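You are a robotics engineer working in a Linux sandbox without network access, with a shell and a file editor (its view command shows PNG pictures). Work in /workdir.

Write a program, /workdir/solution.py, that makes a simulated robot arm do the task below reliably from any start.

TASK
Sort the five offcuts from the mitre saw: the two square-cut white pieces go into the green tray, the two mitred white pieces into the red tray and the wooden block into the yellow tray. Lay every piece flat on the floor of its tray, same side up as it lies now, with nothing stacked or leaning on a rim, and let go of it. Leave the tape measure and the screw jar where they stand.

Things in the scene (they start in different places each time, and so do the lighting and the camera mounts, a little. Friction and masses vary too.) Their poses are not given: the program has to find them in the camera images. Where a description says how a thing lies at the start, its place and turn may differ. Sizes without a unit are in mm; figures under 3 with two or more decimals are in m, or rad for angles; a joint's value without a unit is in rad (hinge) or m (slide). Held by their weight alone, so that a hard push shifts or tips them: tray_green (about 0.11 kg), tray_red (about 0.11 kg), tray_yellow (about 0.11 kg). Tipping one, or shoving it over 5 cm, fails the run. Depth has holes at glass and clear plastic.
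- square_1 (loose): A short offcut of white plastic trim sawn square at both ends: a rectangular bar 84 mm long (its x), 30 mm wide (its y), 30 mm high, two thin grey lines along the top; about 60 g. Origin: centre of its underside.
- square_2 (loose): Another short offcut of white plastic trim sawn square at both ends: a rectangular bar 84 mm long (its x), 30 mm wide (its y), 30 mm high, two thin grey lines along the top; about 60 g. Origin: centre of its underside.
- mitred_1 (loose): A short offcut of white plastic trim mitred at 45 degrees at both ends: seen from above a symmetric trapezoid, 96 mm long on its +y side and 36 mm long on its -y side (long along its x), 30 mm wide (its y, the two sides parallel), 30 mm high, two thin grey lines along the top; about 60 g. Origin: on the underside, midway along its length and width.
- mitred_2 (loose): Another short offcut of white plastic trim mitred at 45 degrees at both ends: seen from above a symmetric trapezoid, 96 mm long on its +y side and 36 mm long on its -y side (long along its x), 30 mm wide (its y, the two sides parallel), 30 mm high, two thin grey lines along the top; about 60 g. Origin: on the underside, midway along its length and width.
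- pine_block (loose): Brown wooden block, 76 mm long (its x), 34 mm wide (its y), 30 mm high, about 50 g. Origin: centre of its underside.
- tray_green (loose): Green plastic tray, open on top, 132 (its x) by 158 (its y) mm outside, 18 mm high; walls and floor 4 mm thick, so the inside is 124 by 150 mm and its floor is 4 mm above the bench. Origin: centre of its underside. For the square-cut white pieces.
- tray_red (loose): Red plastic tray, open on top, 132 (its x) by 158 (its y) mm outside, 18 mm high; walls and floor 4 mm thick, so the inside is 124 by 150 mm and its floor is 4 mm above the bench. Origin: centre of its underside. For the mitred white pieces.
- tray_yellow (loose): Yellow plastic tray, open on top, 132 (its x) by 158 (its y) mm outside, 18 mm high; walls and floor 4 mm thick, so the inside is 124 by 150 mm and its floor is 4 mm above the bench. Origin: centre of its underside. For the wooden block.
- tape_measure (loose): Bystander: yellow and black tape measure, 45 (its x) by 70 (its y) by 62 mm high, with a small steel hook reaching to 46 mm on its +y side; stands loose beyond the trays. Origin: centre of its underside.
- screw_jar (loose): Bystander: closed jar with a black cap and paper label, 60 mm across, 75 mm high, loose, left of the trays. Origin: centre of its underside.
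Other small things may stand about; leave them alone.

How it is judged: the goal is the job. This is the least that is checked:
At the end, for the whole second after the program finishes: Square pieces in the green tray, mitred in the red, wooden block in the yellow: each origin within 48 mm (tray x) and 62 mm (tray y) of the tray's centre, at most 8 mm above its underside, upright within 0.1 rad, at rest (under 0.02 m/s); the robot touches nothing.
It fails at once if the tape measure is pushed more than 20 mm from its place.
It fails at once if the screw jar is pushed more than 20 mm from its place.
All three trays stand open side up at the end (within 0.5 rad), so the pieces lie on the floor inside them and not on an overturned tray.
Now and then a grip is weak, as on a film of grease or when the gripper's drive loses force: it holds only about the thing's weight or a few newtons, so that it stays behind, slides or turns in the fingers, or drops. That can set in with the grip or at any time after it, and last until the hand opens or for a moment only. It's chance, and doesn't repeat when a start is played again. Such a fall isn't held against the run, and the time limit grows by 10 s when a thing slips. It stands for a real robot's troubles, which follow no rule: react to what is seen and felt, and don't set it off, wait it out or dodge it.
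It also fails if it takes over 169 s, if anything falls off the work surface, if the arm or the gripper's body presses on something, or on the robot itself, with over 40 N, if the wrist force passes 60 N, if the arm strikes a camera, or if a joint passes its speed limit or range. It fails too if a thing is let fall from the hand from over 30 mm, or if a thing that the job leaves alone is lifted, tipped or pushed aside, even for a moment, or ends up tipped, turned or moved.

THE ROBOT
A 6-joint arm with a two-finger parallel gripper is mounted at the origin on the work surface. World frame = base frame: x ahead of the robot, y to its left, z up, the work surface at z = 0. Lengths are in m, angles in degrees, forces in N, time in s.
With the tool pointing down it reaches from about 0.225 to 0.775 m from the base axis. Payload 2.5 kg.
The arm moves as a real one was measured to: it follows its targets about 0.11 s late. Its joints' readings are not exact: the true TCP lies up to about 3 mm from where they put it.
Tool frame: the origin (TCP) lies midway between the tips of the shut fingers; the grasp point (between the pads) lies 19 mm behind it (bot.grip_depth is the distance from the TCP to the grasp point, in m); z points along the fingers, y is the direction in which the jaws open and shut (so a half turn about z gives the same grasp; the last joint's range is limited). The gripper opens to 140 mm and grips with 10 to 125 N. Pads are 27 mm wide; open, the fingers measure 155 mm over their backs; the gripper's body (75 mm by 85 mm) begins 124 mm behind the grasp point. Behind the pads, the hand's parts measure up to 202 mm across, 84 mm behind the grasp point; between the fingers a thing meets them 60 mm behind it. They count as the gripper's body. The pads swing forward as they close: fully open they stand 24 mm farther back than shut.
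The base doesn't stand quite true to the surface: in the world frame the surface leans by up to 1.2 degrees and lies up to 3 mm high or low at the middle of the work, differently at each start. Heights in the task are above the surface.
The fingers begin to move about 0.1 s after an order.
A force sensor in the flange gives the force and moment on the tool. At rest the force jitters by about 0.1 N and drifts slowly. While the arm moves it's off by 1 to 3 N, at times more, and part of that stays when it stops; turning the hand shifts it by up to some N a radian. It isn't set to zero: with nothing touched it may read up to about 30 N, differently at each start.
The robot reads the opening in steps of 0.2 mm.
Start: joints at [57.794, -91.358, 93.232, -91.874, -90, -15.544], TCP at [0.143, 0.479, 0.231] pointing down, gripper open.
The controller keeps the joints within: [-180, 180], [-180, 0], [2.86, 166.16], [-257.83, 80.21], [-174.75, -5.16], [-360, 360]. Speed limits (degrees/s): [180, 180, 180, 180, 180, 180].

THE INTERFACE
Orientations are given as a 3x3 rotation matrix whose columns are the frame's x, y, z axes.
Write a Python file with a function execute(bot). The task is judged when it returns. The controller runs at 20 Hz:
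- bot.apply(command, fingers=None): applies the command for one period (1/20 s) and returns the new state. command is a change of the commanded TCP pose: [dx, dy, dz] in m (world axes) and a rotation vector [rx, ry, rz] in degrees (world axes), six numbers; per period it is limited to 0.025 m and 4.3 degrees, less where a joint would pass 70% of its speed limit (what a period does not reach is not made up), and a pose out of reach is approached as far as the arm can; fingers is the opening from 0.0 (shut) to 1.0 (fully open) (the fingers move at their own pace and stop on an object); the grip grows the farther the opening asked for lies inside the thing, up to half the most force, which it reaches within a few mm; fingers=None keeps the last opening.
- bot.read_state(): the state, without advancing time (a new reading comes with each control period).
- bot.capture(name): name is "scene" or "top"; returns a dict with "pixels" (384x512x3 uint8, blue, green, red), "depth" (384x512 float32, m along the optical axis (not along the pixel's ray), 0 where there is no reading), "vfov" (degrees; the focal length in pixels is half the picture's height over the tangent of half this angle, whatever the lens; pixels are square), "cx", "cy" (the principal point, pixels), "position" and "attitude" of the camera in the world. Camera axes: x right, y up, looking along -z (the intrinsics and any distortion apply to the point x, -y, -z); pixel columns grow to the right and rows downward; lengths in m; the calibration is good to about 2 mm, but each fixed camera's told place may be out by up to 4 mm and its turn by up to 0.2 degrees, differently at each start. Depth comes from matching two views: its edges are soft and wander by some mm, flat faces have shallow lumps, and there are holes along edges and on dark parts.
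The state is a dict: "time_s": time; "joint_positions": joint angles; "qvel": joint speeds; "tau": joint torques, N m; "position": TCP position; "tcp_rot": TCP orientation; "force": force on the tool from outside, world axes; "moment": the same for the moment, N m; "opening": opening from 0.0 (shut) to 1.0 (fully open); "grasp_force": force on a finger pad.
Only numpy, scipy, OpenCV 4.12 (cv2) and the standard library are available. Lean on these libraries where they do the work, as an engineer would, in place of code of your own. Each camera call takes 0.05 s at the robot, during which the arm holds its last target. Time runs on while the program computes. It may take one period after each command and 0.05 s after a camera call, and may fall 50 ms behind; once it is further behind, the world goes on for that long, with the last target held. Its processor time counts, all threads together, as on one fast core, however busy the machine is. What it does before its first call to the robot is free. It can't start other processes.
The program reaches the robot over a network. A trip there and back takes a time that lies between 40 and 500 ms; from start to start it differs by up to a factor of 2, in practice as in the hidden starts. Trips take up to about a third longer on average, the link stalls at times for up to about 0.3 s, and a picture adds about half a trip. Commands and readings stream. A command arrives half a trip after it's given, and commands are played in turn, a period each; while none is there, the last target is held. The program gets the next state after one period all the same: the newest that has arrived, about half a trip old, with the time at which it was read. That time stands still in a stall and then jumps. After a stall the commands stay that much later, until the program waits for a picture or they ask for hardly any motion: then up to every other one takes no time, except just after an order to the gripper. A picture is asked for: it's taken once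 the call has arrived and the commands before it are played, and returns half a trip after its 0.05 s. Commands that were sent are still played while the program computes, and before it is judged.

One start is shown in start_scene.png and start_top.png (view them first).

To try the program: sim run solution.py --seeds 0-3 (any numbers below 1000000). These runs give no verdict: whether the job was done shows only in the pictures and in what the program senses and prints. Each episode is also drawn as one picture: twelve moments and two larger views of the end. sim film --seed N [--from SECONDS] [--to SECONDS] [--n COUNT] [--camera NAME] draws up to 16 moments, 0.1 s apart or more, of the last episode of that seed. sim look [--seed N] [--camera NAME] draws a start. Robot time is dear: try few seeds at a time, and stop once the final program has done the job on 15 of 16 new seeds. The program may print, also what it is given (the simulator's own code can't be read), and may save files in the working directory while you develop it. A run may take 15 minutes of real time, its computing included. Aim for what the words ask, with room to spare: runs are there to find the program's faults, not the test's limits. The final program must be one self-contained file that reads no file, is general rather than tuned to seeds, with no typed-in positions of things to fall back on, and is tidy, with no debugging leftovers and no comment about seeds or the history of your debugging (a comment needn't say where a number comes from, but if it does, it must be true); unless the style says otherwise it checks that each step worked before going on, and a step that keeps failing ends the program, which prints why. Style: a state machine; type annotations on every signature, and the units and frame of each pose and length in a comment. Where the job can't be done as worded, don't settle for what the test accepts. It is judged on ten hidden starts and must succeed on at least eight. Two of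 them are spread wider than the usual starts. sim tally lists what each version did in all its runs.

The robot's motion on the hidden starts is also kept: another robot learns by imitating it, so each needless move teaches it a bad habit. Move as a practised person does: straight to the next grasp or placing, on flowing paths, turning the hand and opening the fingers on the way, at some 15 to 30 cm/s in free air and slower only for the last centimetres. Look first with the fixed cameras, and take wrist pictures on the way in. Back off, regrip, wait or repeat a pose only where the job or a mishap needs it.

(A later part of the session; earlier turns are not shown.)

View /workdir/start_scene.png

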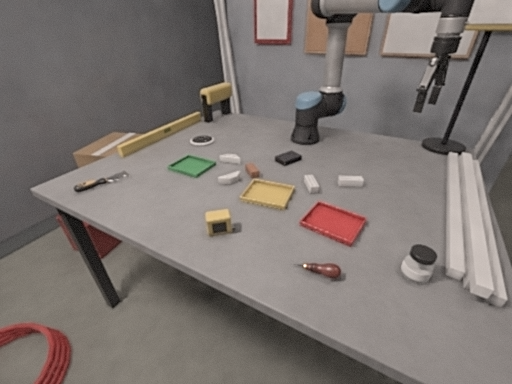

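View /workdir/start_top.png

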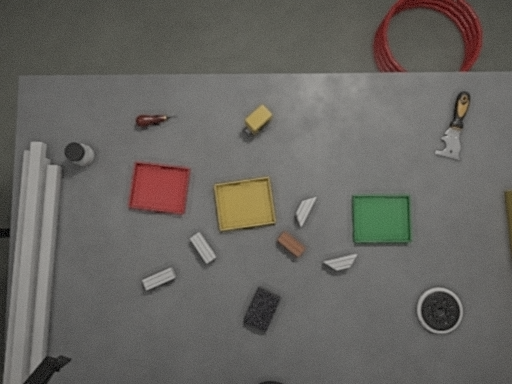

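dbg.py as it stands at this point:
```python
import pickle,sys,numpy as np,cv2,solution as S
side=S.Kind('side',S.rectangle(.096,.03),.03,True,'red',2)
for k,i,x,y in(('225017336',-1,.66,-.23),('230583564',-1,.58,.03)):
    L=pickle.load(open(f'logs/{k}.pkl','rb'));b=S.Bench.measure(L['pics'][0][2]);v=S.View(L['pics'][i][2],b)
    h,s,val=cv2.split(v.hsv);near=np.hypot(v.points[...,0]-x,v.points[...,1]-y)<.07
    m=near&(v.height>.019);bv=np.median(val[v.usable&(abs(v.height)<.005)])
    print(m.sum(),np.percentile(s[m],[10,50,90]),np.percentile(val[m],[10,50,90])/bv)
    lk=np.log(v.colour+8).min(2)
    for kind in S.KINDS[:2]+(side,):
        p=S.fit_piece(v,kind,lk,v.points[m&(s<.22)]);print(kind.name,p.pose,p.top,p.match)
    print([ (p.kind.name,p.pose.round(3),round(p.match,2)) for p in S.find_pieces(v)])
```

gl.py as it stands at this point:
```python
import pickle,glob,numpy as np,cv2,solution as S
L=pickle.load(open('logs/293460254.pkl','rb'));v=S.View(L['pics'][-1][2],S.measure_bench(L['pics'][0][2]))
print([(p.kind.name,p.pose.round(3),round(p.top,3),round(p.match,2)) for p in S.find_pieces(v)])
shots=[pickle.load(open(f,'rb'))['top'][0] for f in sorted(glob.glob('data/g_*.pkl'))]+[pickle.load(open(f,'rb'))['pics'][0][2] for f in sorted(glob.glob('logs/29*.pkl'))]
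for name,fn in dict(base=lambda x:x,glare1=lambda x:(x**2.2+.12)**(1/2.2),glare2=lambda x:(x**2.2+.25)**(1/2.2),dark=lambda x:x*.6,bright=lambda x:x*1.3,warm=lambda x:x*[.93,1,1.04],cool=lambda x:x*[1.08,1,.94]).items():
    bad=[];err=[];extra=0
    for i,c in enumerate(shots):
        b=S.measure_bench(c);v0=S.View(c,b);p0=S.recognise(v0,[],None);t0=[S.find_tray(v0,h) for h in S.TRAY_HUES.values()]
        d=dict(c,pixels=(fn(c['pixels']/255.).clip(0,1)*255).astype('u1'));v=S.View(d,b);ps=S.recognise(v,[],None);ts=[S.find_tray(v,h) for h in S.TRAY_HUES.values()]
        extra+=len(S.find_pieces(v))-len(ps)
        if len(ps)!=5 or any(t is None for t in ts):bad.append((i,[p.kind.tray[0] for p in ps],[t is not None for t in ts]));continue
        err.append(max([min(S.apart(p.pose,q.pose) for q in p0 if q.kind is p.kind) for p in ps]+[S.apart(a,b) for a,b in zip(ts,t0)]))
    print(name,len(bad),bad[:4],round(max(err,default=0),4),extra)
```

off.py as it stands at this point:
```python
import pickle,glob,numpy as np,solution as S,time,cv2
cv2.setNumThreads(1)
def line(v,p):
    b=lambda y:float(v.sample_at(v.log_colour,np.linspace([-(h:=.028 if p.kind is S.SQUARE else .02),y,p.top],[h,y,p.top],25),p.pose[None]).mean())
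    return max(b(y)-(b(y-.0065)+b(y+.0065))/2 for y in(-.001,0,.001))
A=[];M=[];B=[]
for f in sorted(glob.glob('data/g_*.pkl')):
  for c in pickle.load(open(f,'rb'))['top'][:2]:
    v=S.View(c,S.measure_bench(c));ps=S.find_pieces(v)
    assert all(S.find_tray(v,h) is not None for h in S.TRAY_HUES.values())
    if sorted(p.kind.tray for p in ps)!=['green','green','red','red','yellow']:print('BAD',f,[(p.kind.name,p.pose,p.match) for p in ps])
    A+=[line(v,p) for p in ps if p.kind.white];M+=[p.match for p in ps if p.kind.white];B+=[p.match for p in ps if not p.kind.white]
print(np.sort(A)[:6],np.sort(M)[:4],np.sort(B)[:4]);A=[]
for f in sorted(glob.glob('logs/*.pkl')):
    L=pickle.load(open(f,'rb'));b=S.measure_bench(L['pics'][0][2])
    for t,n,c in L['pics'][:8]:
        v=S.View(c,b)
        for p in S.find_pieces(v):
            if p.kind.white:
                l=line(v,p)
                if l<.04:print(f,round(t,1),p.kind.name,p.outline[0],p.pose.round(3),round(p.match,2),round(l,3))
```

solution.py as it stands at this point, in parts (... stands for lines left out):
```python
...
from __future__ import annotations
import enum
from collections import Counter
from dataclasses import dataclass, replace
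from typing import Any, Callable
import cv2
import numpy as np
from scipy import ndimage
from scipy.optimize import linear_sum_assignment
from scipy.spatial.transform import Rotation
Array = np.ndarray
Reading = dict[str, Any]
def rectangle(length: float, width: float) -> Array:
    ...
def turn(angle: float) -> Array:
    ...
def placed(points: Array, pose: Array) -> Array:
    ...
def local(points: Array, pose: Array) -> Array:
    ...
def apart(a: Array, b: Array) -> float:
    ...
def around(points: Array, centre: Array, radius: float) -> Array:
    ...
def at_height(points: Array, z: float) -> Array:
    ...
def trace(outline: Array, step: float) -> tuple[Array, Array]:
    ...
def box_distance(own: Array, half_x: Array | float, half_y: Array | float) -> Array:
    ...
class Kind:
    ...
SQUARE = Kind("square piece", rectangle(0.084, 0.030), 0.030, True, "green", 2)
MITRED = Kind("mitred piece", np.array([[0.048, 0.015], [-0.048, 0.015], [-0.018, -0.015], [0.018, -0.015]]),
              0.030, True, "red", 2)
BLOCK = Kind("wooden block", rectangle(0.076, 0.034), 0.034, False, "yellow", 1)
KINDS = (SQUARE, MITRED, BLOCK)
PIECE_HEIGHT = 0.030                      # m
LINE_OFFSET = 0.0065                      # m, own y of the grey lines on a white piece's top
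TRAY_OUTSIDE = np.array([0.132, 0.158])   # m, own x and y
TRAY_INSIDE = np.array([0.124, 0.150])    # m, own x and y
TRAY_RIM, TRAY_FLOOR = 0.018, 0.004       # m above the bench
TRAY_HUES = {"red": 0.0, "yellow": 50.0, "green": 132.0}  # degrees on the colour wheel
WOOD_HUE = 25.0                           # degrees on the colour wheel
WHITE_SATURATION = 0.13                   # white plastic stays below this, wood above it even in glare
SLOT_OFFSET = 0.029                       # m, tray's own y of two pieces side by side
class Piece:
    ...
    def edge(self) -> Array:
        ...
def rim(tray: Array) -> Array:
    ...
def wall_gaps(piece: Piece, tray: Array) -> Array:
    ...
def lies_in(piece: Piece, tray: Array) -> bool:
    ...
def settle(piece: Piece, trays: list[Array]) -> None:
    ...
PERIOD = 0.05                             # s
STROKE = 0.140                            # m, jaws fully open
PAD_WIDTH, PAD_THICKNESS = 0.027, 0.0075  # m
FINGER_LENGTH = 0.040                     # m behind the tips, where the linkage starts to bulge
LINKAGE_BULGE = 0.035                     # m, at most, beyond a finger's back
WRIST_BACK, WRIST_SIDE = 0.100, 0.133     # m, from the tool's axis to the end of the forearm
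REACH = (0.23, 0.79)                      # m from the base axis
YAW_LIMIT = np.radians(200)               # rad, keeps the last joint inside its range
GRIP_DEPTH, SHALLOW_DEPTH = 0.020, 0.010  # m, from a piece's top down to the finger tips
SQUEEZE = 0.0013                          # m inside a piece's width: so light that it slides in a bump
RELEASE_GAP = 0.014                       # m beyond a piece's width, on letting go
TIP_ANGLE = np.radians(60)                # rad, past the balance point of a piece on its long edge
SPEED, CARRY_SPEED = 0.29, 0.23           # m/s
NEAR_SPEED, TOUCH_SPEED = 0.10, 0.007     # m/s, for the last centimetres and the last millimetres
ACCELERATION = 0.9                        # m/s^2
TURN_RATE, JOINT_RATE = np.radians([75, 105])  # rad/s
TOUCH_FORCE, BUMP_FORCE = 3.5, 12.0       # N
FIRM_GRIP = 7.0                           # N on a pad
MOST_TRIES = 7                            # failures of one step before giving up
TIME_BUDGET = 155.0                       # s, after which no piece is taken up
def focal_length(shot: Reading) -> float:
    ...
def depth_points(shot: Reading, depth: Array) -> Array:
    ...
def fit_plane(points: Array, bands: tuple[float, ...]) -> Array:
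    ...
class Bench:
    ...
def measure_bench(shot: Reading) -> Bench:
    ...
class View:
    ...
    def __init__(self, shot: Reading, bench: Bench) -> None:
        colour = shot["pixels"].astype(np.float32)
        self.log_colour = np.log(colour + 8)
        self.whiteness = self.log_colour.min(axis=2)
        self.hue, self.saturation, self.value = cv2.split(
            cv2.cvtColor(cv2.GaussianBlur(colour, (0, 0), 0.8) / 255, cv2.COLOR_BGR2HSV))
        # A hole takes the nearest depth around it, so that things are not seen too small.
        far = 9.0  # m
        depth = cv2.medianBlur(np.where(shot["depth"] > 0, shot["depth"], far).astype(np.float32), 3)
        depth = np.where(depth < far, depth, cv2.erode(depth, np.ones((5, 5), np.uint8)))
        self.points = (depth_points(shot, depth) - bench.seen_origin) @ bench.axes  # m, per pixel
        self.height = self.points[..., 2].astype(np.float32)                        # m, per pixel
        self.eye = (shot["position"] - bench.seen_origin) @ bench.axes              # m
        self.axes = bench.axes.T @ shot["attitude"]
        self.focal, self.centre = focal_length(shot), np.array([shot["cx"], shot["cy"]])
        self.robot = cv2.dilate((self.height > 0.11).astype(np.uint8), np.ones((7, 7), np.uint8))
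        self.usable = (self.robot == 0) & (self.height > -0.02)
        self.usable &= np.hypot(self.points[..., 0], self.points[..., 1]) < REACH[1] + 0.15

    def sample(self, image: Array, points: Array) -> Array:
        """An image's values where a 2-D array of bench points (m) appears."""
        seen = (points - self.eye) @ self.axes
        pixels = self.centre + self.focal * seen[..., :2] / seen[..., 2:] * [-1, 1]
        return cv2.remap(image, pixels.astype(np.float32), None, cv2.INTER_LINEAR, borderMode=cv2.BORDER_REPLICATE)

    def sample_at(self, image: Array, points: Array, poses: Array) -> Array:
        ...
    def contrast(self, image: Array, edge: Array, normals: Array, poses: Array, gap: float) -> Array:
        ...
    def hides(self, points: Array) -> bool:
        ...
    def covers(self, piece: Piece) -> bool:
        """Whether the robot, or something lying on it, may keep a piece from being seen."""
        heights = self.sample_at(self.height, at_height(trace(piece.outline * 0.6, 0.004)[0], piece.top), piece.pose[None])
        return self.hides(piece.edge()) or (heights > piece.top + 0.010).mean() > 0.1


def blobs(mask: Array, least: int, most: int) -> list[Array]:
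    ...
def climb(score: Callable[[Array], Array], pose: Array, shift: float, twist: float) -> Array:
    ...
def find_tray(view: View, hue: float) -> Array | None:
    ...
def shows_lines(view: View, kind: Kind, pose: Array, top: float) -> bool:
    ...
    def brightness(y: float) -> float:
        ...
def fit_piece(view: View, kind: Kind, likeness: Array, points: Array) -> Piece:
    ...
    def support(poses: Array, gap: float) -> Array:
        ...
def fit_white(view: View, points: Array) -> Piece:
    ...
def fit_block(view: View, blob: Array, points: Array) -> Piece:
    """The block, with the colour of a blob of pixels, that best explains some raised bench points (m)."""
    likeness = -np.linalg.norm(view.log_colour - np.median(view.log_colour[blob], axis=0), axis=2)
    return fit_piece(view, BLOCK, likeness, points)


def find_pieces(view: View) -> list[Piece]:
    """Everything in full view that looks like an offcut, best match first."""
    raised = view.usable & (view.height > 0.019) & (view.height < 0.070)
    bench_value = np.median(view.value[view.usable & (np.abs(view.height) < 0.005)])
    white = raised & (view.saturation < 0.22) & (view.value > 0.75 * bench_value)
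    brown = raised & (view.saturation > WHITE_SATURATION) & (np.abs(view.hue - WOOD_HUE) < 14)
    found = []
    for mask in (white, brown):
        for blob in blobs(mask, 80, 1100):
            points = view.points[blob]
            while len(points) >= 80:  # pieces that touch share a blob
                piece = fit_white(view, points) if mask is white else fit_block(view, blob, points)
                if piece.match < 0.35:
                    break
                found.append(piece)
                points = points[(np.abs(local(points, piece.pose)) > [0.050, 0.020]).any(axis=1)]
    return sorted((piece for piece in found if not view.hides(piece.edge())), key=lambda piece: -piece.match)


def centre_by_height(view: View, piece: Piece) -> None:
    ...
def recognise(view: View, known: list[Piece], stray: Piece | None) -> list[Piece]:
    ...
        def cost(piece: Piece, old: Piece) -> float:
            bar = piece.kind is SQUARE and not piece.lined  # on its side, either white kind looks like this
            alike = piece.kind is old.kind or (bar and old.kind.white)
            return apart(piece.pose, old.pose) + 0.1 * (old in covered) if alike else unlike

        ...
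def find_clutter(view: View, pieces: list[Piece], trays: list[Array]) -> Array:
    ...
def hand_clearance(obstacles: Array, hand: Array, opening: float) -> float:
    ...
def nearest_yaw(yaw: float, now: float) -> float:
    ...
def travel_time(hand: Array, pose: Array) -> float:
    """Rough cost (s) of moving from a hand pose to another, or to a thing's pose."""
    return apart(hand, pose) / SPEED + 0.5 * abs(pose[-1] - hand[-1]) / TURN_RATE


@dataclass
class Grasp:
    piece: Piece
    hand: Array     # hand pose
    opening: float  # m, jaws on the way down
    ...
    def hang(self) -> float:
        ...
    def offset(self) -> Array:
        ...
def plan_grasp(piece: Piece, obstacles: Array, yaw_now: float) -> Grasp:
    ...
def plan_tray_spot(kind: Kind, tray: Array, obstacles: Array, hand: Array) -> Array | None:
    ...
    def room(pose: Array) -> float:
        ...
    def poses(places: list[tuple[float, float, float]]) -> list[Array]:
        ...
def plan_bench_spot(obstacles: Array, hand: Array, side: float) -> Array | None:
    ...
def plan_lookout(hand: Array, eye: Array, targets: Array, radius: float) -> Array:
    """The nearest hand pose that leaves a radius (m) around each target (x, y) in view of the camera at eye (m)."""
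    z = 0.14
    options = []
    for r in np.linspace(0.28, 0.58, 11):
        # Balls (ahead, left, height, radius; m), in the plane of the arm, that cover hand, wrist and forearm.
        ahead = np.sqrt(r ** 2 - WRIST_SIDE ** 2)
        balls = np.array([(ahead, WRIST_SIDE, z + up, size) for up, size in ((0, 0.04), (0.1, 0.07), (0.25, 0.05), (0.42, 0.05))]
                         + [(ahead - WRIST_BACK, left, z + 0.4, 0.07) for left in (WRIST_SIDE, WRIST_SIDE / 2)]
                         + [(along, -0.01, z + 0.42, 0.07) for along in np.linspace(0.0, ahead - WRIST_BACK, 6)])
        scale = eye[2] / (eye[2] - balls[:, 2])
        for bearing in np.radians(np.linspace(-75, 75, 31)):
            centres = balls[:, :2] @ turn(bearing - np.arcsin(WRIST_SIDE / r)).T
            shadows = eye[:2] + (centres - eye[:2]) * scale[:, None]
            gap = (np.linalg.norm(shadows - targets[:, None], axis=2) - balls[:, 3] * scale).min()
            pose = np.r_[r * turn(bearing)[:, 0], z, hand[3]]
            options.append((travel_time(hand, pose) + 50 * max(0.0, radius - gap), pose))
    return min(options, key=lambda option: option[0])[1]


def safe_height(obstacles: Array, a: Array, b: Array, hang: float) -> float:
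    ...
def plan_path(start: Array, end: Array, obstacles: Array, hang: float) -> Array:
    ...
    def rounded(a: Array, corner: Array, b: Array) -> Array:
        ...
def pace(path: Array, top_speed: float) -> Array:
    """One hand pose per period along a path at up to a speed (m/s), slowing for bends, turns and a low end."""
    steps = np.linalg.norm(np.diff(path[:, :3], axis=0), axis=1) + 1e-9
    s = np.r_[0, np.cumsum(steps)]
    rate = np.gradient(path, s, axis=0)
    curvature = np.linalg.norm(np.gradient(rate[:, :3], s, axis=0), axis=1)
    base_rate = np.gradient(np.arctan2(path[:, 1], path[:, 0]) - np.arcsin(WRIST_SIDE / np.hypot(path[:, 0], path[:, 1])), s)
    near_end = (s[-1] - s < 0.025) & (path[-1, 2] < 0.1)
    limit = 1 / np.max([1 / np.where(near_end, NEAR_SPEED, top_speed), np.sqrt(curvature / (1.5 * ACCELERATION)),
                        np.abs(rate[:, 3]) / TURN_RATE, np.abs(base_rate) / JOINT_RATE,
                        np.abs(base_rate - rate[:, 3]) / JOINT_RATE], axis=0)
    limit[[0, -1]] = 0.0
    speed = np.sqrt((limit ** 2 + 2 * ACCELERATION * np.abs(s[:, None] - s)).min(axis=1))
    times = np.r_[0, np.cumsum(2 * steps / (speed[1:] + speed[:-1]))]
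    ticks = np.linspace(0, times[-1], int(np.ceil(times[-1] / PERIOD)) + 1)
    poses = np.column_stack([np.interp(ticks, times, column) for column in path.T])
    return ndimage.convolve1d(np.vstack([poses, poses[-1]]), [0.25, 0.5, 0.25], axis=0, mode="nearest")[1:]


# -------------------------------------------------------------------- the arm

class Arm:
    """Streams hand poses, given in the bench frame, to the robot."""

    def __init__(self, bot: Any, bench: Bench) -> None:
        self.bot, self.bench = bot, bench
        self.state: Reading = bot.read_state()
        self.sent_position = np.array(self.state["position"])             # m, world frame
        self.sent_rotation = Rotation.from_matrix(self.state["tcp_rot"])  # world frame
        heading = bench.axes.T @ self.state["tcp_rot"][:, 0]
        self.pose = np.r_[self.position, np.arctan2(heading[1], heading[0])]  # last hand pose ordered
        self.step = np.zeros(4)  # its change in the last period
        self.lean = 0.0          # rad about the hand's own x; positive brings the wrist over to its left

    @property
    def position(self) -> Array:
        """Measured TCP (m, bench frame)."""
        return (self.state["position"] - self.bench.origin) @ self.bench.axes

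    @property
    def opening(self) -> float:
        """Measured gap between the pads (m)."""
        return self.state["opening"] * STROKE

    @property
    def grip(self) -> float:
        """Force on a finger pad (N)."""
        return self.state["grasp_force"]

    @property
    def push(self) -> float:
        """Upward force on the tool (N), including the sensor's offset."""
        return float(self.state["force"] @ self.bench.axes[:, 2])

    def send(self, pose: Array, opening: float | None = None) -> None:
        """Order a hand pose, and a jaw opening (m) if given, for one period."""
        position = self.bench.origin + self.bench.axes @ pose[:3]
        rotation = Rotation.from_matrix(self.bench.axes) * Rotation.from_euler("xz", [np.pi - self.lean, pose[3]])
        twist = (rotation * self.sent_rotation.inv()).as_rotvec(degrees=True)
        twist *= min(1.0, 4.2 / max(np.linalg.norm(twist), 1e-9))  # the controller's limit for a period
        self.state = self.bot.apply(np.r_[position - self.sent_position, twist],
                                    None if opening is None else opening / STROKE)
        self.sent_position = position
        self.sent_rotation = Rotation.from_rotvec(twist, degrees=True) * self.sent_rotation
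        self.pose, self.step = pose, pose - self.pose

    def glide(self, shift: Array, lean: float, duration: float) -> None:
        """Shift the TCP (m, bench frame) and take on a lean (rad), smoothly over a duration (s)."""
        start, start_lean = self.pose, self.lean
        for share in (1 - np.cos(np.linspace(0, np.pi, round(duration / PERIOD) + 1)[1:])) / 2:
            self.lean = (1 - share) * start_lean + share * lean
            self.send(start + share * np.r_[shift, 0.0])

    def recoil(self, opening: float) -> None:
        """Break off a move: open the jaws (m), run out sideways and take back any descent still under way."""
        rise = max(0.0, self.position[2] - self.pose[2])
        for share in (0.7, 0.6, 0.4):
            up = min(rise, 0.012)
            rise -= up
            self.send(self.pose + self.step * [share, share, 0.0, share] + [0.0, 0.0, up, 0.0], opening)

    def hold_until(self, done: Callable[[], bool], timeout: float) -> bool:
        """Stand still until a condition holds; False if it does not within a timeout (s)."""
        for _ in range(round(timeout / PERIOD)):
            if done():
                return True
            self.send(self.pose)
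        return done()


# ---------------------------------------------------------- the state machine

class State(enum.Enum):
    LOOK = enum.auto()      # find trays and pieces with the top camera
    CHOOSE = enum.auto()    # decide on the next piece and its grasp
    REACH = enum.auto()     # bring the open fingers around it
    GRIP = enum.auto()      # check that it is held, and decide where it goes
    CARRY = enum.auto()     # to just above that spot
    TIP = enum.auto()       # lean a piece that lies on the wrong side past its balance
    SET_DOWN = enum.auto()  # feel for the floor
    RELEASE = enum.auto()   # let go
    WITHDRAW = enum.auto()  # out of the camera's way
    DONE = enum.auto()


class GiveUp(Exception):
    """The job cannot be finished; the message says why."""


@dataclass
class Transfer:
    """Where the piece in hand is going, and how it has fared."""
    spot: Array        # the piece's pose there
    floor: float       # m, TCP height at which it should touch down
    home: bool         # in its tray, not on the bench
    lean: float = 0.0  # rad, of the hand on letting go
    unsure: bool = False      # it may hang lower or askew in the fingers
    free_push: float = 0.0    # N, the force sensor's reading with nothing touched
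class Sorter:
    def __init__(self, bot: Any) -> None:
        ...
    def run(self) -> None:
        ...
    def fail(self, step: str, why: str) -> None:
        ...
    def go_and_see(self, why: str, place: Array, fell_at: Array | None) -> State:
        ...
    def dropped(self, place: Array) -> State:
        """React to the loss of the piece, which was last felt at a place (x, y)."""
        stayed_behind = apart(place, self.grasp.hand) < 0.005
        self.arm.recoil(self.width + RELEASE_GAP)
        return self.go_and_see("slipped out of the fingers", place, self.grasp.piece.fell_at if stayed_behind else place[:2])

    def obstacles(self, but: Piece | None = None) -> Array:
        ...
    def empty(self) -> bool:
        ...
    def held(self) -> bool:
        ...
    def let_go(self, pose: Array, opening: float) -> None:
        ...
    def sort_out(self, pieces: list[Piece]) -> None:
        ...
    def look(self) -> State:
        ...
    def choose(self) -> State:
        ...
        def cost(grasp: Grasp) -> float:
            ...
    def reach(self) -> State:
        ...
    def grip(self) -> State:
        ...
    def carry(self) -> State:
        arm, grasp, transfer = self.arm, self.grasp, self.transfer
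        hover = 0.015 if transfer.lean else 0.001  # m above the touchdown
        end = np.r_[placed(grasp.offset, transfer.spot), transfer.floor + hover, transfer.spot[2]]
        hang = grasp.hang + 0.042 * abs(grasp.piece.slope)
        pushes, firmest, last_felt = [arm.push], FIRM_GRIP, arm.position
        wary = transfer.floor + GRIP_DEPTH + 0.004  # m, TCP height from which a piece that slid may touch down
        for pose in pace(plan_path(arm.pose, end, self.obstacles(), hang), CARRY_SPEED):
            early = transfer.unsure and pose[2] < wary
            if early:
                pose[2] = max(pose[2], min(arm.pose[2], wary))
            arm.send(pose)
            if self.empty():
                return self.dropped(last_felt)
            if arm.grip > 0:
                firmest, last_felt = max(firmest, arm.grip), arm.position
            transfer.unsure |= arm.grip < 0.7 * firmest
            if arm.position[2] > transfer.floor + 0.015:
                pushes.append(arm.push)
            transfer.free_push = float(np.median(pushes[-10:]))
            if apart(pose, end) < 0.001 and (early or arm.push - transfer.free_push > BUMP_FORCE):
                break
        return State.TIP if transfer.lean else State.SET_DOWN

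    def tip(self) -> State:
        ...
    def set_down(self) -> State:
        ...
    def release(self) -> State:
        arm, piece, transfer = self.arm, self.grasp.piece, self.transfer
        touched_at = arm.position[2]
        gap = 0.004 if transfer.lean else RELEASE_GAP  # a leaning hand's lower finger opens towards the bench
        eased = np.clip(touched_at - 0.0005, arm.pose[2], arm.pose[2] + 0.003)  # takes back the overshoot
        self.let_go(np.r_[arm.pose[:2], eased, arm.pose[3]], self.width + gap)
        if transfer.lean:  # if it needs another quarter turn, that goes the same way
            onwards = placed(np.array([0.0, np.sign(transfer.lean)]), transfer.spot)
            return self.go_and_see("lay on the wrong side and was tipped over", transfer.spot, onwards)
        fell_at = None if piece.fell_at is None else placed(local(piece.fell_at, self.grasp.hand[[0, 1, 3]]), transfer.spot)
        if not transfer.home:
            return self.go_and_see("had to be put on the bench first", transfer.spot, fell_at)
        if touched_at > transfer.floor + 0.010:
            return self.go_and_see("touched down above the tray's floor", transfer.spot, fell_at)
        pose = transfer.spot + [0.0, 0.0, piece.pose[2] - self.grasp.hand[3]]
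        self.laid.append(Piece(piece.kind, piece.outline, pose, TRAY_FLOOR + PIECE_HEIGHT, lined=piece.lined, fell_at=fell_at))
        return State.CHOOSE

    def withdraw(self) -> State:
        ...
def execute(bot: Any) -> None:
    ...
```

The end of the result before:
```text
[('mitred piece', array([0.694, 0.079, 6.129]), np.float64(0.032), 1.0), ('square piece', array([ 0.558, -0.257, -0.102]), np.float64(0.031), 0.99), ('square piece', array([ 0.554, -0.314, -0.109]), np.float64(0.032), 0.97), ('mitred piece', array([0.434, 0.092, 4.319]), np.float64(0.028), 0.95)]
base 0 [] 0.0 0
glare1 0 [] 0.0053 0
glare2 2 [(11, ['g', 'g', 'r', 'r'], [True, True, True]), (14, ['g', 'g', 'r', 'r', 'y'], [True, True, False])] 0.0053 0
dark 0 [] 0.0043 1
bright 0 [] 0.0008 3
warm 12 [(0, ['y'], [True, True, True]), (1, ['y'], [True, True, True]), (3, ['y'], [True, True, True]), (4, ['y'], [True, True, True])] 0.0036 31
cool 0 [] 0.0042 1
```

```bash
cd /workdir; cat > dbg.py <<'E'
import pickle,glob,numpy as np,cv2,solution as S
np.set_printoptions(precision=3,suppress=True)
L=pickle.load(open('logs/293460254.pkl','rb'));v=S.View(L['pics'][-1][2],S.measure_bench(L['pics'][0][2]))
raised=v.usable&(v.height>.019)&(v.height<.07)
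br=raised&(v.saturation>.13)&(abs(v.hue-25)<14)
for b in S.blobs(br,30,1100):
    p=S.fit_block(v,b,v.points[b]);print(b.sum(),v.points[b].mean(0),p.pose,p.top,p.slope,p.match,np.exp(np.median(v.log_colour[b],0)))
R=[]
for f in sorted(glob.glob('data/g_*.pkl')):
    c=pickle.load(open(f,'rb'))['top'][0];v=S.View(c,S.measure_bench(c));bc=np.median(c['pixels'][v.usable&(abs(v.height)<.005)],0)
    for p in S.find_pieces(v):
        if p.kind is S.SQUARE:
            col=np.exp(v.sample_at(v.log_colour,S.at_height(S.trace(p.outline*.55,.004)[0],p.top),p.pose[None])[0].mean(0))-8
            print(col/col.max(),bc/bc.max(),(col/bc)/(col/bc).max());break
E
python3 dbg.py
```

```text
321 [0.542 0.283 0.035] [0.548 0.294 1.319] 0.03530524142514868 -0.3080970864425592 0.31011301279067993 [137. 153. 172.]
[0.944 1.    0.988] [0.954 0.977 1.   ] [0.967 1.    0.965]
[0.971 0.995 1.   ] [0.977 1.    0.985] [0.978 0.979 1.   ]
[0.985 0.993 1.   ] [0.992 0.992 1.   ] [0.993 1.    0.999]
[0.956 1.    0.995] [1.    1.    0.983] [0.945 0.988 1.   ]
[0.968 0.984 1.   ] [0.975 0.992 1.   ] [0.993 0.993 1.   ]
[0.965 0.991 1.   ] [0.978 1.    0.978] [0.965 0.97  1.   ]
[0.988 1.    1.   ] [1.    0.992 0.992] [0.98 1.   1.  ]
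[0.935 0.983 1.   ] [0.992 1.    0.992] [0.935 0.975 1.   ]
[0.938 0.972 1.   ] [0.922 0.969 1.   ] [1.    0.986 0.983]
[0.964 0.988 1.   ] [0.961 1.    0.992] [0.995 0.981 1.   ]
[0.94  0.996 1.   ] [0.943 1.    0.986] [0.982 0.981 1.   ]
[0.971 0.992 1.   ] [0.992 1.    1.   ] [0.979 0.992 1.   ]
```

```bash
cd /workdir; python3 - <<'E'
s=open('solution.py').read()
def rep(a,b):
    global s
    assert s.count(a)==1,a
    s=s.replace(a,b)
old='''        colour = shot["pixels"].astype(np.float32)
        self.log_colour = np.log(colour + 8)
        self.whiteness = self.log_colour.min(axis=2)
        self.hue, self.saturation, self.value = cv2.split(
            cv2.cvtColor(cv2.GaussianBlur(colour, (0, 0), 0.8) / 255, cv2.COLOR_BGR2HSV))
'''
rep(old,"")
rep('''< REACH[1] + 0.15
''','''< REACH[1] + 0.15
        # Colours are relative to the grey bench, which takes out the light's tint and strength.
        pixels = shot["pixels"].astype(np.float32)
        colour = pixels / np.median(pixels[self.usable & (np.abs(self.height) < 0.005)], axis=0)
        self.log_colour = np.log(colour + 0.06)
        self.whiteness = self.log_colour.min(axis=2)
        self.hue, self.saturation, self.value = cv2.split(
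            cv2.cvtColor(cv2.GaussianBlur(colour, (0, 0), 0.8), cv2.COLOR_BGR2HSV))
''')
rep("    bench_value = np.median(view.value[view.usable & (np.abs(view.height) < 0.005)])\n","")
rep("0.75 * bench_value","0.75")
rep('''    likeness = -np.linalg.norm(view.log_colour - np.median(view.log_colour[blob], axis=0), axis=2)
''','''    change = view.log_colour - np.median(view.log_colour[blob], axis=0)
    shade = change.mean(axis=2)  # counts for little, as glare and shadow change it along the block
    likeness = -np.hypot(2 * np.linalg.norm(change - shade[..., None], axis=2), 0.8 * shade)
''')
rep('''            return apart(piece.pose, old.pose) + 0.1 * (old in covered) if alike else unlike
''','''            distance = apart(piece.pose, old.pose)
            return distance + 0.1 * (old in covered) if alike and distance < 0.25 else unlike
''')
open('solution.py','w').write(s)
E
OMP_NUM_THREADS=1 python3 gl.py & (OMP_NUM_THREADS=1 python3 col.py > col.out) & (OMP_NUM_THREADS=1 python3 off.py | awk 'NR==1{print} NR>1{print $NF}' | sort | uniq -c | tr '\n' ' ' > off.out); wait; cat off.out;echo; sed -n '2,30p' col.out | cut -c1-80
```

```text
[('mitred piece', array([0.694, 0.079, 6.128]), np.float64(0.032), 1.0), ('square piece', array([ 0.558, -0.257, -0.102]), np.float64(0.031), 0.99), ('square piece', array([ 0.554, -0.314, -0.109]), np.float64(0.032), 0.97), ('mitred piece', array([0.434, 0.092, 4.319]), np.float64(0.028), 0.95), ('wooden block', array([0.545, 0.29 , 1.534]), np.float64(0.038), 0.7)]
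base 0 [] 0.0 5
glare1 0 [] 0.0036 2
glare2 3 [(2, ['g', 'g', 'r', 'r'], [True, True, True]), (11, ['g', 'g', 'r', 'r'], [True, True, True]), (14, ['g', 'g', 'r', 'r', 'y'], [True, True, False])] 0.0036 0
dark 0 [] 0.0009 8
bright 0 [] 0.0006 5
warm 0 [] 0.0044 7
cool 0 [] 0.0007 5
      1 -0.001       3 -0.004       1 -0.005       3 -0.006       2 -0.008       4 -0.009       4 -0.01       8 -0.011       4 -0.012       2 -0.013       4 -0.014       1 -0.015       1 -0.016       1 0.008       1 0.019       1 0.023       1 0.024       1 0.028       1 0.3532591164112091)]       1 0.36373171210289)]       1 BAD data/g_1799221556906230795_1504.pkl [('square piece', array([0.49478  , 0.33194  , 2.0058951]), 0.9726004600524902), ('square piece', array([ 0.421     , -0.3661    ,  1.68001608]), 0.9475696682929993), ('wooden block', array([0.48488   , 0.11424   , 0.22743951]), 0.9383508563041687), ('mitred piece', array([0.4498    , 0.22258   , 3.99285069]), 0.9331881999969482), ('mitred piece', array([ 0.4764 , -0.24562,  0.033  ]), 0.8695962429046631), ('wooden block', array([ 0.57704   , -0.67096   ,  2.37827412]), 0.37835681438446045)]       1 ] 
[[  0.22   0.    -0.03  -0.    -0.     0.83]
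 [  0.68   0.    -0.03  -0.    -0.     0.88]
 [ 59.39   0.01  -0.03   0.     0.     0.97]
 [359.41   0.01  -0.02   0.     0.     1.  ]
 [359.73   0.02  -0.02   0.     0.     1.  ]]
[[18.16  0.04 -0.03  0.    0.    0.35]
 [21.01  0.04 -0.03  0.    0.    0.36]
 [24.18  0.06 -0.03  0.    0.    0.88]
 [38.8   0.1  -0.02  0.    0.    0.96]
 [38.93  0.1  -0.02  0.    0.    0.96]]
[[ 0.   -1.49  0.47]
 [ 0.    0.33  0.56]
 [ 0.    1.05  0.6 ]]
[[50.   -7.47  0.43]
 [50.   -2.03  0.49]
 [50.    6.34  0.52]]
[[132.    -4.02   0.3 ]
 [132.    -1.33   0.4 ]
 [132.     1.81   0.44]]
```

```bash
cd /workdir; sed -i 's/piece.match < 0.35/piece.match < 0.45/' solution.py; OMP_NUM_THREADS=1 python3 - <<'E'
import pickle,glob,numpy as np,solution as S
M=[]
for f in glob.glob('logs/*.pkl'):
    L=pickle.load(open(f,'rb'));b=S.measure_bench(L['pics'][0][2])
    for _,_,c in L['pics'][:6]:M+=[p.match for p in S.find_pieces(S.View(c,b)) if p.kind is S.BLOCK]
print(np.sort(M)[:12].round(2),len(M))
E
cat solution.py wrap.txt > dev.py; sim run dev.py --seeds 11 | cut -c1-250; sim film --seed 11 --from 1.2 --to 3.6 --n 12
```

```text
[0.45 0.45 0.45 0.52 0.59 0.61 0.63 0.64 0.7  0.71 0.71 0.71] 71
seed 11: ran (31.98 s, 0.48 s of it while the program computed)
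  peaks (forces smoothed over 0.04 s; joint_speed as a share of its limit): {'wrist_N': 19.4, 'joint_speed': 0.39}
  printed:
      0.2 pick mitred piece [ 0.495 -0.03   0.01   1.4  ] open 0.066 margin 0.018 | grip 15.1N 29.4 | touch 0.0mm 5.8N grip 15.9 unsure False
      6.5 pick square piece [ 0.5   -0.125  0.01   0.124] open 0.066 margin 0.018 | grip 15.1N 29.4 | touch 1.3mm 10.9N grip 16.6 unsure False
     10.8 pick wooden block [ 0.456  0.072  0.01  -0.163] open 0.070 margin 0.018 | grip 15.5N 33.4 | touch 0.8mm 3.8N grip 16.0 unsure False
     15.3 pick square piece [ 0.358 -0.306  0.01  -0.348] open 0.066 margin 0.018 | grip 14.9N 29.4 | touch 2.1mm 22.3N grip 17.7 unsure False
     21.9 pick mitred piece [ 0.458  0.369  0.022 -0.957] open 0.046 margin 0.008 | grip 9.0N 29.4 | touch -0.3mm 5.3N grip 13.0 unsure False
     30.1 look CHOOSE [('green', 20, 1.0, 'L'), ('green', 18, 1.0, 'L'), ('red', 13, 1.0, 'L'), ('red', 11, 0.98, 'L'), ('yellow', 19, 0.69, '-')] waiting []
    All five pieces lie in their trays.
    log 334558398
seed 11 drawn, picture: /workdir/pics/film_32_11.png
1 run
picture: /workdir/pics/part_1_11.png
```

```bash
cd /workdir; sim film --seed 11 --from 24.0 --to 26 --n 8;  OMP_NUM_THREADS=1 python3 - <<'E'
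import pickle,glob,numpy as np,solution as S
for f in glob.glob('logs/*.pkl'):
    L=pickle.load(open(f,'rb'));b=S.measure_bench(L['pics'][0][2])
    for t,_,c in L['pics'][:6]:
        for p in S.find_pieces(S.View(c,b)):
            if p.kind is S.BLOCK and p.match<.66:print(f,round(t,1),p.pose.round(3),round(p.top,3),round(p.match,2))
L=pickle.load(open('logs/334558398.pkl','rb'));b=S.measure_bench(L['pics'][0][2])
C=[]
for i in(0,-1):
    v=S.View(L['pics'][i][2],b);m=v.usable&(v.height>.06)&(v.points[...,1]>.3)&(v.points[...,1]<.5)&(v.value<.8);print(v.points[m].mean(0),m.sum())
ps=S.recognise(S.View(L['pics'][0][2],b),[],None);v=S.View(L['pics'][0][2],b);p=max(ps,key=lambda p:p.pose[1]);cl=S.around(S.find_clutter(v,ps,[]),p.pose,.12)
o=S.local(cl,p.pose);k=abs(o[:,0])<.02;print(p.pose)
for z in(.01,.03,.05,.06,.07):print(z,np.abs(o[k&(cl[:,2]>z),1]).min())
E
```

View /workdir/pics/part_2_11.png

```text
picture: /workdir/pics/part_2_11.png
logs/293460254.pkl 0.1 [ 0.57  -0.666  0.046] 0.054 0.45
logs/293460254.pkl 43.6 [ 0.571 -0.67   0.145] 0.053 0.52
logs/209516806.pkl 26.1 [0.656 0.269 0.015] 0.03 0.61
logs/292060427.pkl 0.2 [ 0.562 -0.672  0.051] 0.051 0.45
logs/292060427.pkl 4.7 [ 0.529 -0.674  0.057] 0.052 0.45
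logs/221063827.pkl 28.5 [ 0.661 -0.059  1.652] 0.033 0.59
logs/296308583.pkl 30.6 [ 0.732 -0.013  1.68 ] 0.033 0.64
logs/220028827.pkl 27.7 [ 0.638 -0.041  1.327] 0.033 0.63
[0.53928019 0.38297913 0.07227958] 251
[0.53942951 0.38378575 0.07265097] 296
[0.46358    0.36204    5.32598776]
0.01 0.04442933008726821
0.03 0.04442933008726821
0.05 0.04442933008726821
0.06 0.04442933008726821
0.07 0.046039820668473265
```

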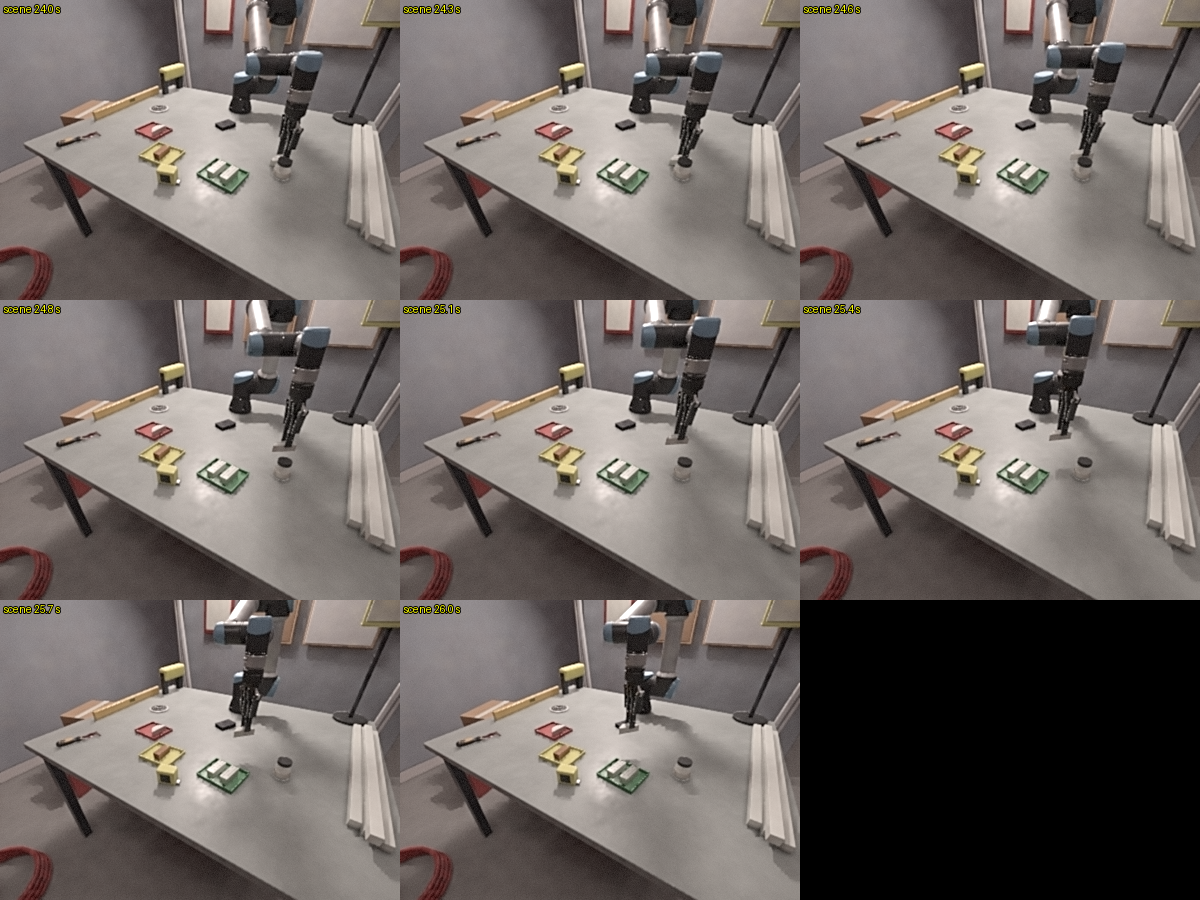

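```bash
cd /workdir; python3 - <<'E'
s=open('solution.py').read()
def rep(a,b):
    global s
    assert s.count(a)==1,a
    s=s.replace(a,b)
rep("0.015 if transfer.lean else 0.001 ","0.015 if transfer.lean else 0.0015 ")
rep('''        heights = self.sample_at(self.height, at_height(trace(piece.outline * 0.6, 0.004)[0], piece.top), piece.pose[None])
''','''        inside = at_height(trace(piece.outline * 0.6, 0.004)[0], piece.top)
        heights = self.sample_at(self.height, inside, piece.pose[None])
''')
rep('''        balls = np.array([(ahead, WRIST_SIDE, z + up, size) for up, size in ((0, 0.04), (0.1, 0.07), (0.25, 0.05), (0.42, 0.05))]
''','''        balls = np.array([(ahead, WRIST_SIDE, z + up, size)
                          for up, size in ((0.0, 0.04), (0.1, 0.07), (0.25, 0.05), (0.42, 0.05))]
''')
rep('''    base_rate = np.gradient(np.arctan2(path[:, 1], path[:, 0]) - np.arcsin(WRIST_SIDE / np.hypot(path[:, 0], path[:, 1])), s)
''','''    base_angle = np.arctan2(path[:, 1], path[:, 0]) - np.arcsin(WRIST_SIDE / np.hypot(path[:, 0], path[:, 1]))
    base_rate = np.gradient(base_angle, s)
''')
rep('''        stayed_behind = apart(place, self.grasp.hand) < 0.005
''','''        stayed_behind = apart(place, self.grasp.hand) < 0.005
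        fell_at = self.grasp.piece.fell_at if stayed_behind else place[:2]
''')
rep("place, self.grasp.piece.fell_at if stayed_behind else place[:2])","place, fell_at)")
rep('''        fell_at = None if piece.fell_at is None else placed(local(piece.fell_at, self.grasp.hand[[0, 1, 3]]), transfer.spot)
''','''        fell_at = piece.fell_at
        if fell_at is not None:  # it keeps its side of the piece
            fell_at = placed(local(fell_at, self.grasp.hand[[0, 1, 3]]), transfer.spot)
''')
rep('''        self.laid.append(Piece(piece.kind, piece.outline, pose, TRAY_FLOOR + PIECE_HEIGHT, lined=piece.lined, fell_at=fell_at))
''','''        self.laid.append(replace(piece, pose=pose, top=TRAY_FLOOR + PIECE_HEIGHT, slope=0.0, flat=True))
''')
rep('''        if touched_at > transfer.floor + 0.010:
            return self.go_and_see("touched down above the tray's floor", transfer.spot, fell_at)
''','''        if touched_at > transfer.floor + 0.010:
            return self.go_and_see("touched down above the tray's floor", transfer.spot, fell_at)
''')
rep('''    spot: Array        # the piece's pose there
    floor: float       # m, TCP height at which it should touch down
    home: bool         # in its tray, not on the bench
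    lean: float = 0.0  # rad, of the hand on letting go
    unsure: bool = False      # it may hang lower or askew in the fingers
    free_push: float = 0.0    # N,''','''    spot: Array             # the piece's pose (x, y, yaw) there
    floor: float            # m, TCP height at which it should touch down
    home: bool              # in its tray, not on the bench
    lean: float = 0.0       # rad, of the hand on letting go
    unsure: bool = False    # it may hang lower or askew in the fingers
    free_push: float = 0.0  # N,''')
rep("    hand: Array     # hand pose\n","    hand: Array     # hand pose (x, y, z, yaw)\n")
open('solution.py','w').write(s)
E
awk 'length>120{print FILENAME": "FNR}' solution.py; python3 -m pyflakes solution.py 2>&1|head; sed -n '/^class Sorter/,$p' solution.py
```

```text
class Sorter:
    def __init__(self, bot: Any) -> None:
        self.bot = bot
        self.shot: Reading | None = bot.capture("top")  # taken but not yet looked at
        self.bench = measure_bench(self.shot)
        self.arm = Arm(bot, self.bench)
        self.eye = np.zeros(3)                 # m, the top camera
        self.trays: dict[str, Array] = {}      # poses by colour
        self.clutter: Array | None = None      # bench points (m) on the things to be left alone
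        self.waiting: list[Piece] = []         # still to be moved
        self.laid: list[Piece] = []            # in their trays
        self.stray: Piece | None = None        # unaccounted for; its pose is a guess
        self.confirmed = False                 # all were in the last picture, and none was touched since
        self.grasp: Grasp | None = None
        self.transfer: Transfer | None = None
        self.width = 0.0                       # m, of the piece between the pads
        self.failures: Counter[str] = Counter()

    def run(self) -> None:
        handlers = {State.LOOK: self.look, State.CHOOSE: self.choose, State.REACH: self.reach,
                    State.GRIP: self.grip, State.CARRY: self.carry, State.TIP: self.tip,
                    State.SET_DOWN: self.set_down, State.RELEASE: self.release, State.WITHDRAW: self.withdraw}
        state = State.LOOK
        while state is not State.DONE:
            state = handlers[state]()

    # Helpers

    def fail(self, step: str, why: str) -> None:
        """Note that a step has failed; give up when it keeps failing."""
        self.failures[step] += 1
        if self.failures[step] >= MOST_TRIES:
            raise GiveUp(f"{why}, {MOST_TRIES} times")
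        print(f"{self.arm.state['time_s']:.1f} s: {why}")

    def go_and_see(self, why: str, place: Array, fell_at: Array | None) -> State:
        """The piece in question must be looked for near a place (x, y); it may have rolled away from fell_at."""
        piece = self.grasp.piece
        self.stray = replace(piece, pose=np.r_[place[:2], self.arm.pose[3]], fell_at=fell_at)
        self.fail(f"{piece.kind.name} {why}", f"a {piece.kind.name} {why}")
        return State.WITHDRAW

    def dropped(self, place: Array) -> State:
        """React to the loss of the piece, which was last felt at a place (x, y)."""
        stayed_behind = apart(place, self.grasp.hand) < 0.005
        fell_at = self.grasp.piece.fell_at if stayed_behind else place[:2]
        self.arm.recoil(self.width + RELEASE_GAP)
        return self.go_and_see("slipped out of the fingers", place, fell_at)

    def obstacles(self, but: Piece | None = None) -> Array:
        """Bench points (m) on everything that stands about, but for one piece."""
        return np.vstack([self.clutter] + [rim(tray) for tray in self.trays.values()]
                         + [piece.edge() for piece in self.waiting + self.laid if piece is not but])

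    def empty(self) -> bool:
        """Whether the jaws have closed to their order on nothing."""
        return self.arm.grip < 0.5 and self.arm.opening < self.width - SQUEEZE + 0.0005

    def held(self) -> bool:
        """Wait for the jaws to close; True if they stop at the piece's width."""
        arm = self.arm
        arm.hold_until(lambda: self.empty() or (arm.grip > FIRM_GRIP and arm.opening < self.width + 0.002), 1.2)
        return not self.empty() and arm.opening < self.width + 0.004

    def let_go(self, pose: Array, opening: float) -> None:
        """Open the jaws (m) at a hand pose, and wait until they are clear of the piece."""
        self.arm.send(pose, opening)
        while not self.arm.hold_until(lambda: self.arm.opening > (self.width + opening) / 2, 1.5):
            self.fail("release", "the fingers do not open")

    def sort_out(self, pieces: list[Piece]) -> None:
        """Split pieces into those that lie as they should and those that must be moved."""
        self.waiting, self.laid = [], []
        for piece in pieces:
            settle(piece, list(self.trays.values()))
            if piece.lined:
                piece.fell_at = None
            good = piece.flat and piece.fell_at is None and lies_in(piece, self.trays[piece.kind.tray])
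            (self.laid if good else self.waiting).append(piece)
        for piece in list(self.laid):  # one that fell into its tray may leave no room for its fellow
            tray = self.trays[piece.kind.tray]
            if (any(other.kind is piece.kind for other in self.waiting)
                    and plan_tray_spot(piece.kind, tray, np.vstack([rim(tray), piece.edge()]), self.arm.pose) is None):
                self.laid.remove(piece)
                self.waiting.append(piece)

    # States

    def look(self) -> State:
        view = View(self.shot or self.bot.capture("top"), self.bench)
        self.shot, self.eye = None, view.eye
        for colour, hue in TRAY_HUES.items():
            if colour not in self.trays or not view.hides(rim(self.trays[colour])):
                pose = find_tray(view, hue)
                if pose is not None:
                    self.trays[colour] = pose
        known = self.waiting + self.laid
        pieces = recognise(view, known, self.stray)
        missing = [f"the {colour} tray" for colour in TRAY_HUES if colour not in self.trays]
        missing += [f"a {kind.name}" for kind in KINDS if sum(piece.kind is kind for piece in pieces) < kind.count]
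        if missing:
            self.fail("look", "cannot make out " + " or ".join(missing))
            return State.LOOK if self.clutter is None else State.WITHDRAW
        if self.clutter is None:
            self.clutter = find_clutter(view, pieces, list(self.trays.values()))
        laid_before = len(self.laid)
        self.sort_out(pieces)
        if len(self.laid) < laid_before:
            self.fail("check", "a piece does not lie in its tray as it should")
        self.stray, self.confirmed = None, not any(piece in known for piece in pieces)
        if self.waiting or self.confirmed:
            self.failures["look"] = 0
        else:
            self.fail("look", "cannot see all the pieces in their trays")
        return State.CHOOSE

    def choose(self) -> State:
        if not self.waiting:
            return State.DONE if self.confirmed else State.WITHDRAW
        if self.arm.state["time_s"] > TIME_BUDGET:
            raise GiveUp("out of time")

        def cost(grasp: Grasp) -> float:
            """In seconds: near ones first, but hemmed-in ones last, and early any that blocks a tray."""
            blocks = any(wall_gaps(grasp.piece, tray).max() > 0 for tray in self.trays.values())
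            return travel_time(self.arm.pose, grasp.hand) + 1000 * max(0.0, 0.010 - grasp.margin) - 5 * blocks

        grasps = [plan_grasp(piece, self.obstacles(but=piece), self.arm.pose[3]) for piece in self.waiting]
        grasps = [grasp for grasp in grasps if grasp.margin > 0 and REACH[0] < np.hypot(*grasp.hand[:2]) < REACH[1]]
        if not grasps:
            raise GiveUp(f"a {self.waiting[0].kind.name} is out of reach or leaves no room for the fingers")
        self.grasp = min(grasps, key=cost)
        return State.REACH

    def reach(self) -> State:
        arm, grasp = self.arm, self.grasp
        start = arm.pose
        poses = pace(plan_path(start, grasp.hand, self.obstacles(), 0.0), SPEED)
        self.waiting.remove(grasp.piece)
        self.confirmed, self.width = False, grasp.piece.kind.width
        pushes = [arm.push]
        for i, pose in enumerate(poses):
            if i >= len(poses) - 2:  # the fingers start late, so they are ordered shut as the hand settles
                arm.send(pose, self.width - SQUEEZE)
            else:
                arm.send(pose, grasp.opening if np.linalg.norm(pose[:3] - start[:3]) > 0.03 else None)
            pushes.append(arm.push)
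            if arm.push - np.median(pushes[-15:]) > BUMP_FORCE:
                arm.recoil(grasp.opening)
                return self.go_and_see("could not be reached without a bump", grasp.hand, grasp.piece.fell_at)
        return State.GRIP

    def grip(self) -> State:
        arm, grasp, piece = self.arm, self.grasp, self.grasp.piece
        held = self.held()
        wrong_side = piece.kind.white and piece.fell_at is not None
        if piece.kind is BLOCK and self.empty():  # on its side, the block is as wide as it should be high
            self.width, wrong_side = PIECE_HEIGHT, True
            arm.send(arm.pose, self.width - SQUEEZE)
            held = self.held()
        if not held:
            self.let_go(arm.pose, grasp.opening)
            return self.go_and_see("was not gripped", grasp.hand, piece.fell_at)
        if piece.kind is BLOCK and not wrong_side:
            piece.fell_at = None

        obstacles = self.obstacles()
        spot = None if wrong_side else plan_tray_spot(piece.kind, self.trays[piece.kind.tray], obstacles, arm.pose)
        if spot is not None:
            self.transfer = Transfer(spot, TRAY_FLOOR + grasp.hang, home=True, unsure=not piece.flat)
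            return State.CARRY
        # To the bench: to be tipped back towards where it fell, or to wait until its tray has room.
        side = -1.0 if piece.fell_at is not None and local(piece.fell_at, arm.pose[[0, 1, 3]])[1] < 0 else 1.0
        spot = plan_bench_spot(obstacles, arm.pose, side)
        if spot is None:
            self.let_go(arm.pose, grasp.opening)
            raise GiveUp(f"no free place on the bench for a {piece.kind.name}")
        # A piece that leaned is first laid flat, since it cannot be tipped from a grip that is askew.
        lean = side * TIP_ANGLE if wrong_side and piece.flat else 0.0
        floor = grasp.hang * np.cos(lean) + self.width / 2 * abs(np.sin(lean))
        self.transfer = Transfer(spot, floor, home=False, lean=lean, unsure=not piece.flat)
        return State.CARRY

    def carry(self) -> State:
        arm, grasp, transfer = self.arm, self.grasp, self.transfer
        hover = 0.015 if transfer.lean else 0.0015  # m above the touchdown
        end = np.r_[placed(grasp.offset, transfer.spot), transfer.floor + hover, transfer.spot[2]]
        hang = grasp.hang + 0.042 * abs(grasp.piece.slope)
        pushes, firmest, last_felt = [arm.push], FIRM_GRIP, arm.position
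        wary = transfer.floor + GRIP_DEPTH + 0.004  # m, TCP height from which a piece that slid may touch down
        for pose in pace(plan_path(arm.pose, end, self.obstacles(), hang), CARRY_SPEED):
            early = transfer.unsure and pose[2] < wary
            if early:
                pose[2] = max(pose[2], min(arm.pose[2], wary))
            arm.send(pose)
            if self.empty():
                return self.dropped(last_felt)
            if arm.grip > 0:
                firmest, last_felt = max(firmest, arm.grip), arm.position
            transfer.unsure |= arm.grip < 0.7 * firmest
            if arm.position[2] > transfer.floor + 0.015:
                pushes.append(arm.push)
            transfer.free_push = float(np.median(pushes[-10:]))
            if apart(pose, end) < 0.001 and (early or arm.push - transfer.free_push > BUMP_FORCE):
                break
        return State.TIP if transfer.lean else State.SET_DOWN

    def tip(self) -> State:
        arm, transfer = self.arm, self.transfer
        hover = 0.012 if transfer.unsure else 0.005  # m above the touchdown
        arm.glide(np.array([0.0, 0.0, transfer.floor + hover - arm.pose[2]]), transfer.lean, 1.6)
        transfer.free_push = arm.push
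        return State.SET_DOWN

    def set_down(self) -> State:
        arm, transfer = self.arm, self.transfer
        speed = 2 * TOUCH_SPEED if transfer.unsure else TOUCH_SPEED
        # In a weak grip the piece gives way before the floor can be felt, so the descent has a limit.
        while arm.push - transfer.free_push < TOUCH_FORCE and arm.pose[2] > transfer.floor - 0.005:
            if self.empty():
                return self.dropped(arm.position)
            arm.send(arm.pose - [0.0, 0.0, speed * PERIOD, 0.0])
        return State.RELEASE

    def release(self) -> State:
        arm, piece, transfer = self.arm, self.grasp.piece, self.transfer
        touched_at = arm.position[2]
        gap = 0.004 if transfer.lean else RELEASE_GAP  # a leaning hand's lower finger opens towards the bench
        eased = np.clip(touched_at - 0.0005, arm.pose[2], arm.pose[2] + 0.003)  # takes back the overshoot
        self.let_go(np.r_[arm.pose[:2], eased, arm.pose[3]], self.width + gap)
        if transfer.lean:  # if it needs another quarter turn, that goes the same way
            onwards = placed(np.array([0.0, np.sign(transfer.lean)]), transfer.spot)
            return self.go_and_see("lay on the wrong side and was tipped over", transfer.spot, onwards)
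        fell_at = piece.fell_at
        if fell_at is not None:  # it keeps its side of the piece
            fell_at = placed(local(fell_at, self.grasp.hand[[0, 1, 3]]), transfer.spot)
        if not transfer.home:
            return self.go_and_see("had to be put on the bench first", transfer.spot, fell_at)
        if touched_at > transfer.floor + 0.010:
            return self.go_and_see("touched down above the tray's floor", transfer.spot, fell_at)
        pose = transfer.spot + [0.0, 0.0, piece.pose[2] - self.grasp.hand[3]]
        self.laid.append(replace(piece, pose=pose, top=TRAY_FLOOR + PIECE_HEIGHT, slope=0.0, flat=True))
        return State.CHOOSE

    def withdraw(self) -> State:
        arm, tries = self.arm, self.failures["look"]
        if arm.lean:  # draw the fingers out lengthwise from under the piece, then stand the hand up
            backwards = np.r_[turn(arm.pose[3])[:, 1] * np.sin(arm.lean), np.cos(arm.lean)]
            arm.glide(0.05 * backwards, arm.lean, 0.8)
            arm.glide(np.array([0.0, 0.0, 0.08]), 0.0, 1.4)
        wanted = [self.stray] if self.stray else []
        if tries or not wanted:
            wanted += self.waiting + self.laid
        end = plan_lookout(arm.pose, self.eye, np.array([piece.pose[:2] for piece in wanted]), 0.10 + 0.04 * tries)
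        if np.linalg.norm(end - arm.pose) > 0.01:
            beneath = np.r_[arm.pose[:2], TRAY_RIM + PIECE_HEIGHT]  # a stray may lie right under the hand
            for pose in pace(plan_path(arm.pose, end, np.vstack([self.obstacles(), beneath]), 0.0), SPEED):
                arm.send(pose)
        return State.LOOK


def execute(bot: Any) -> None:
    try:
        Sorter(bot).run()
        print("All five pieces lie in their trays.")
    except GiveUp as reason:
        print(f"Stopped: {reason}.")
```

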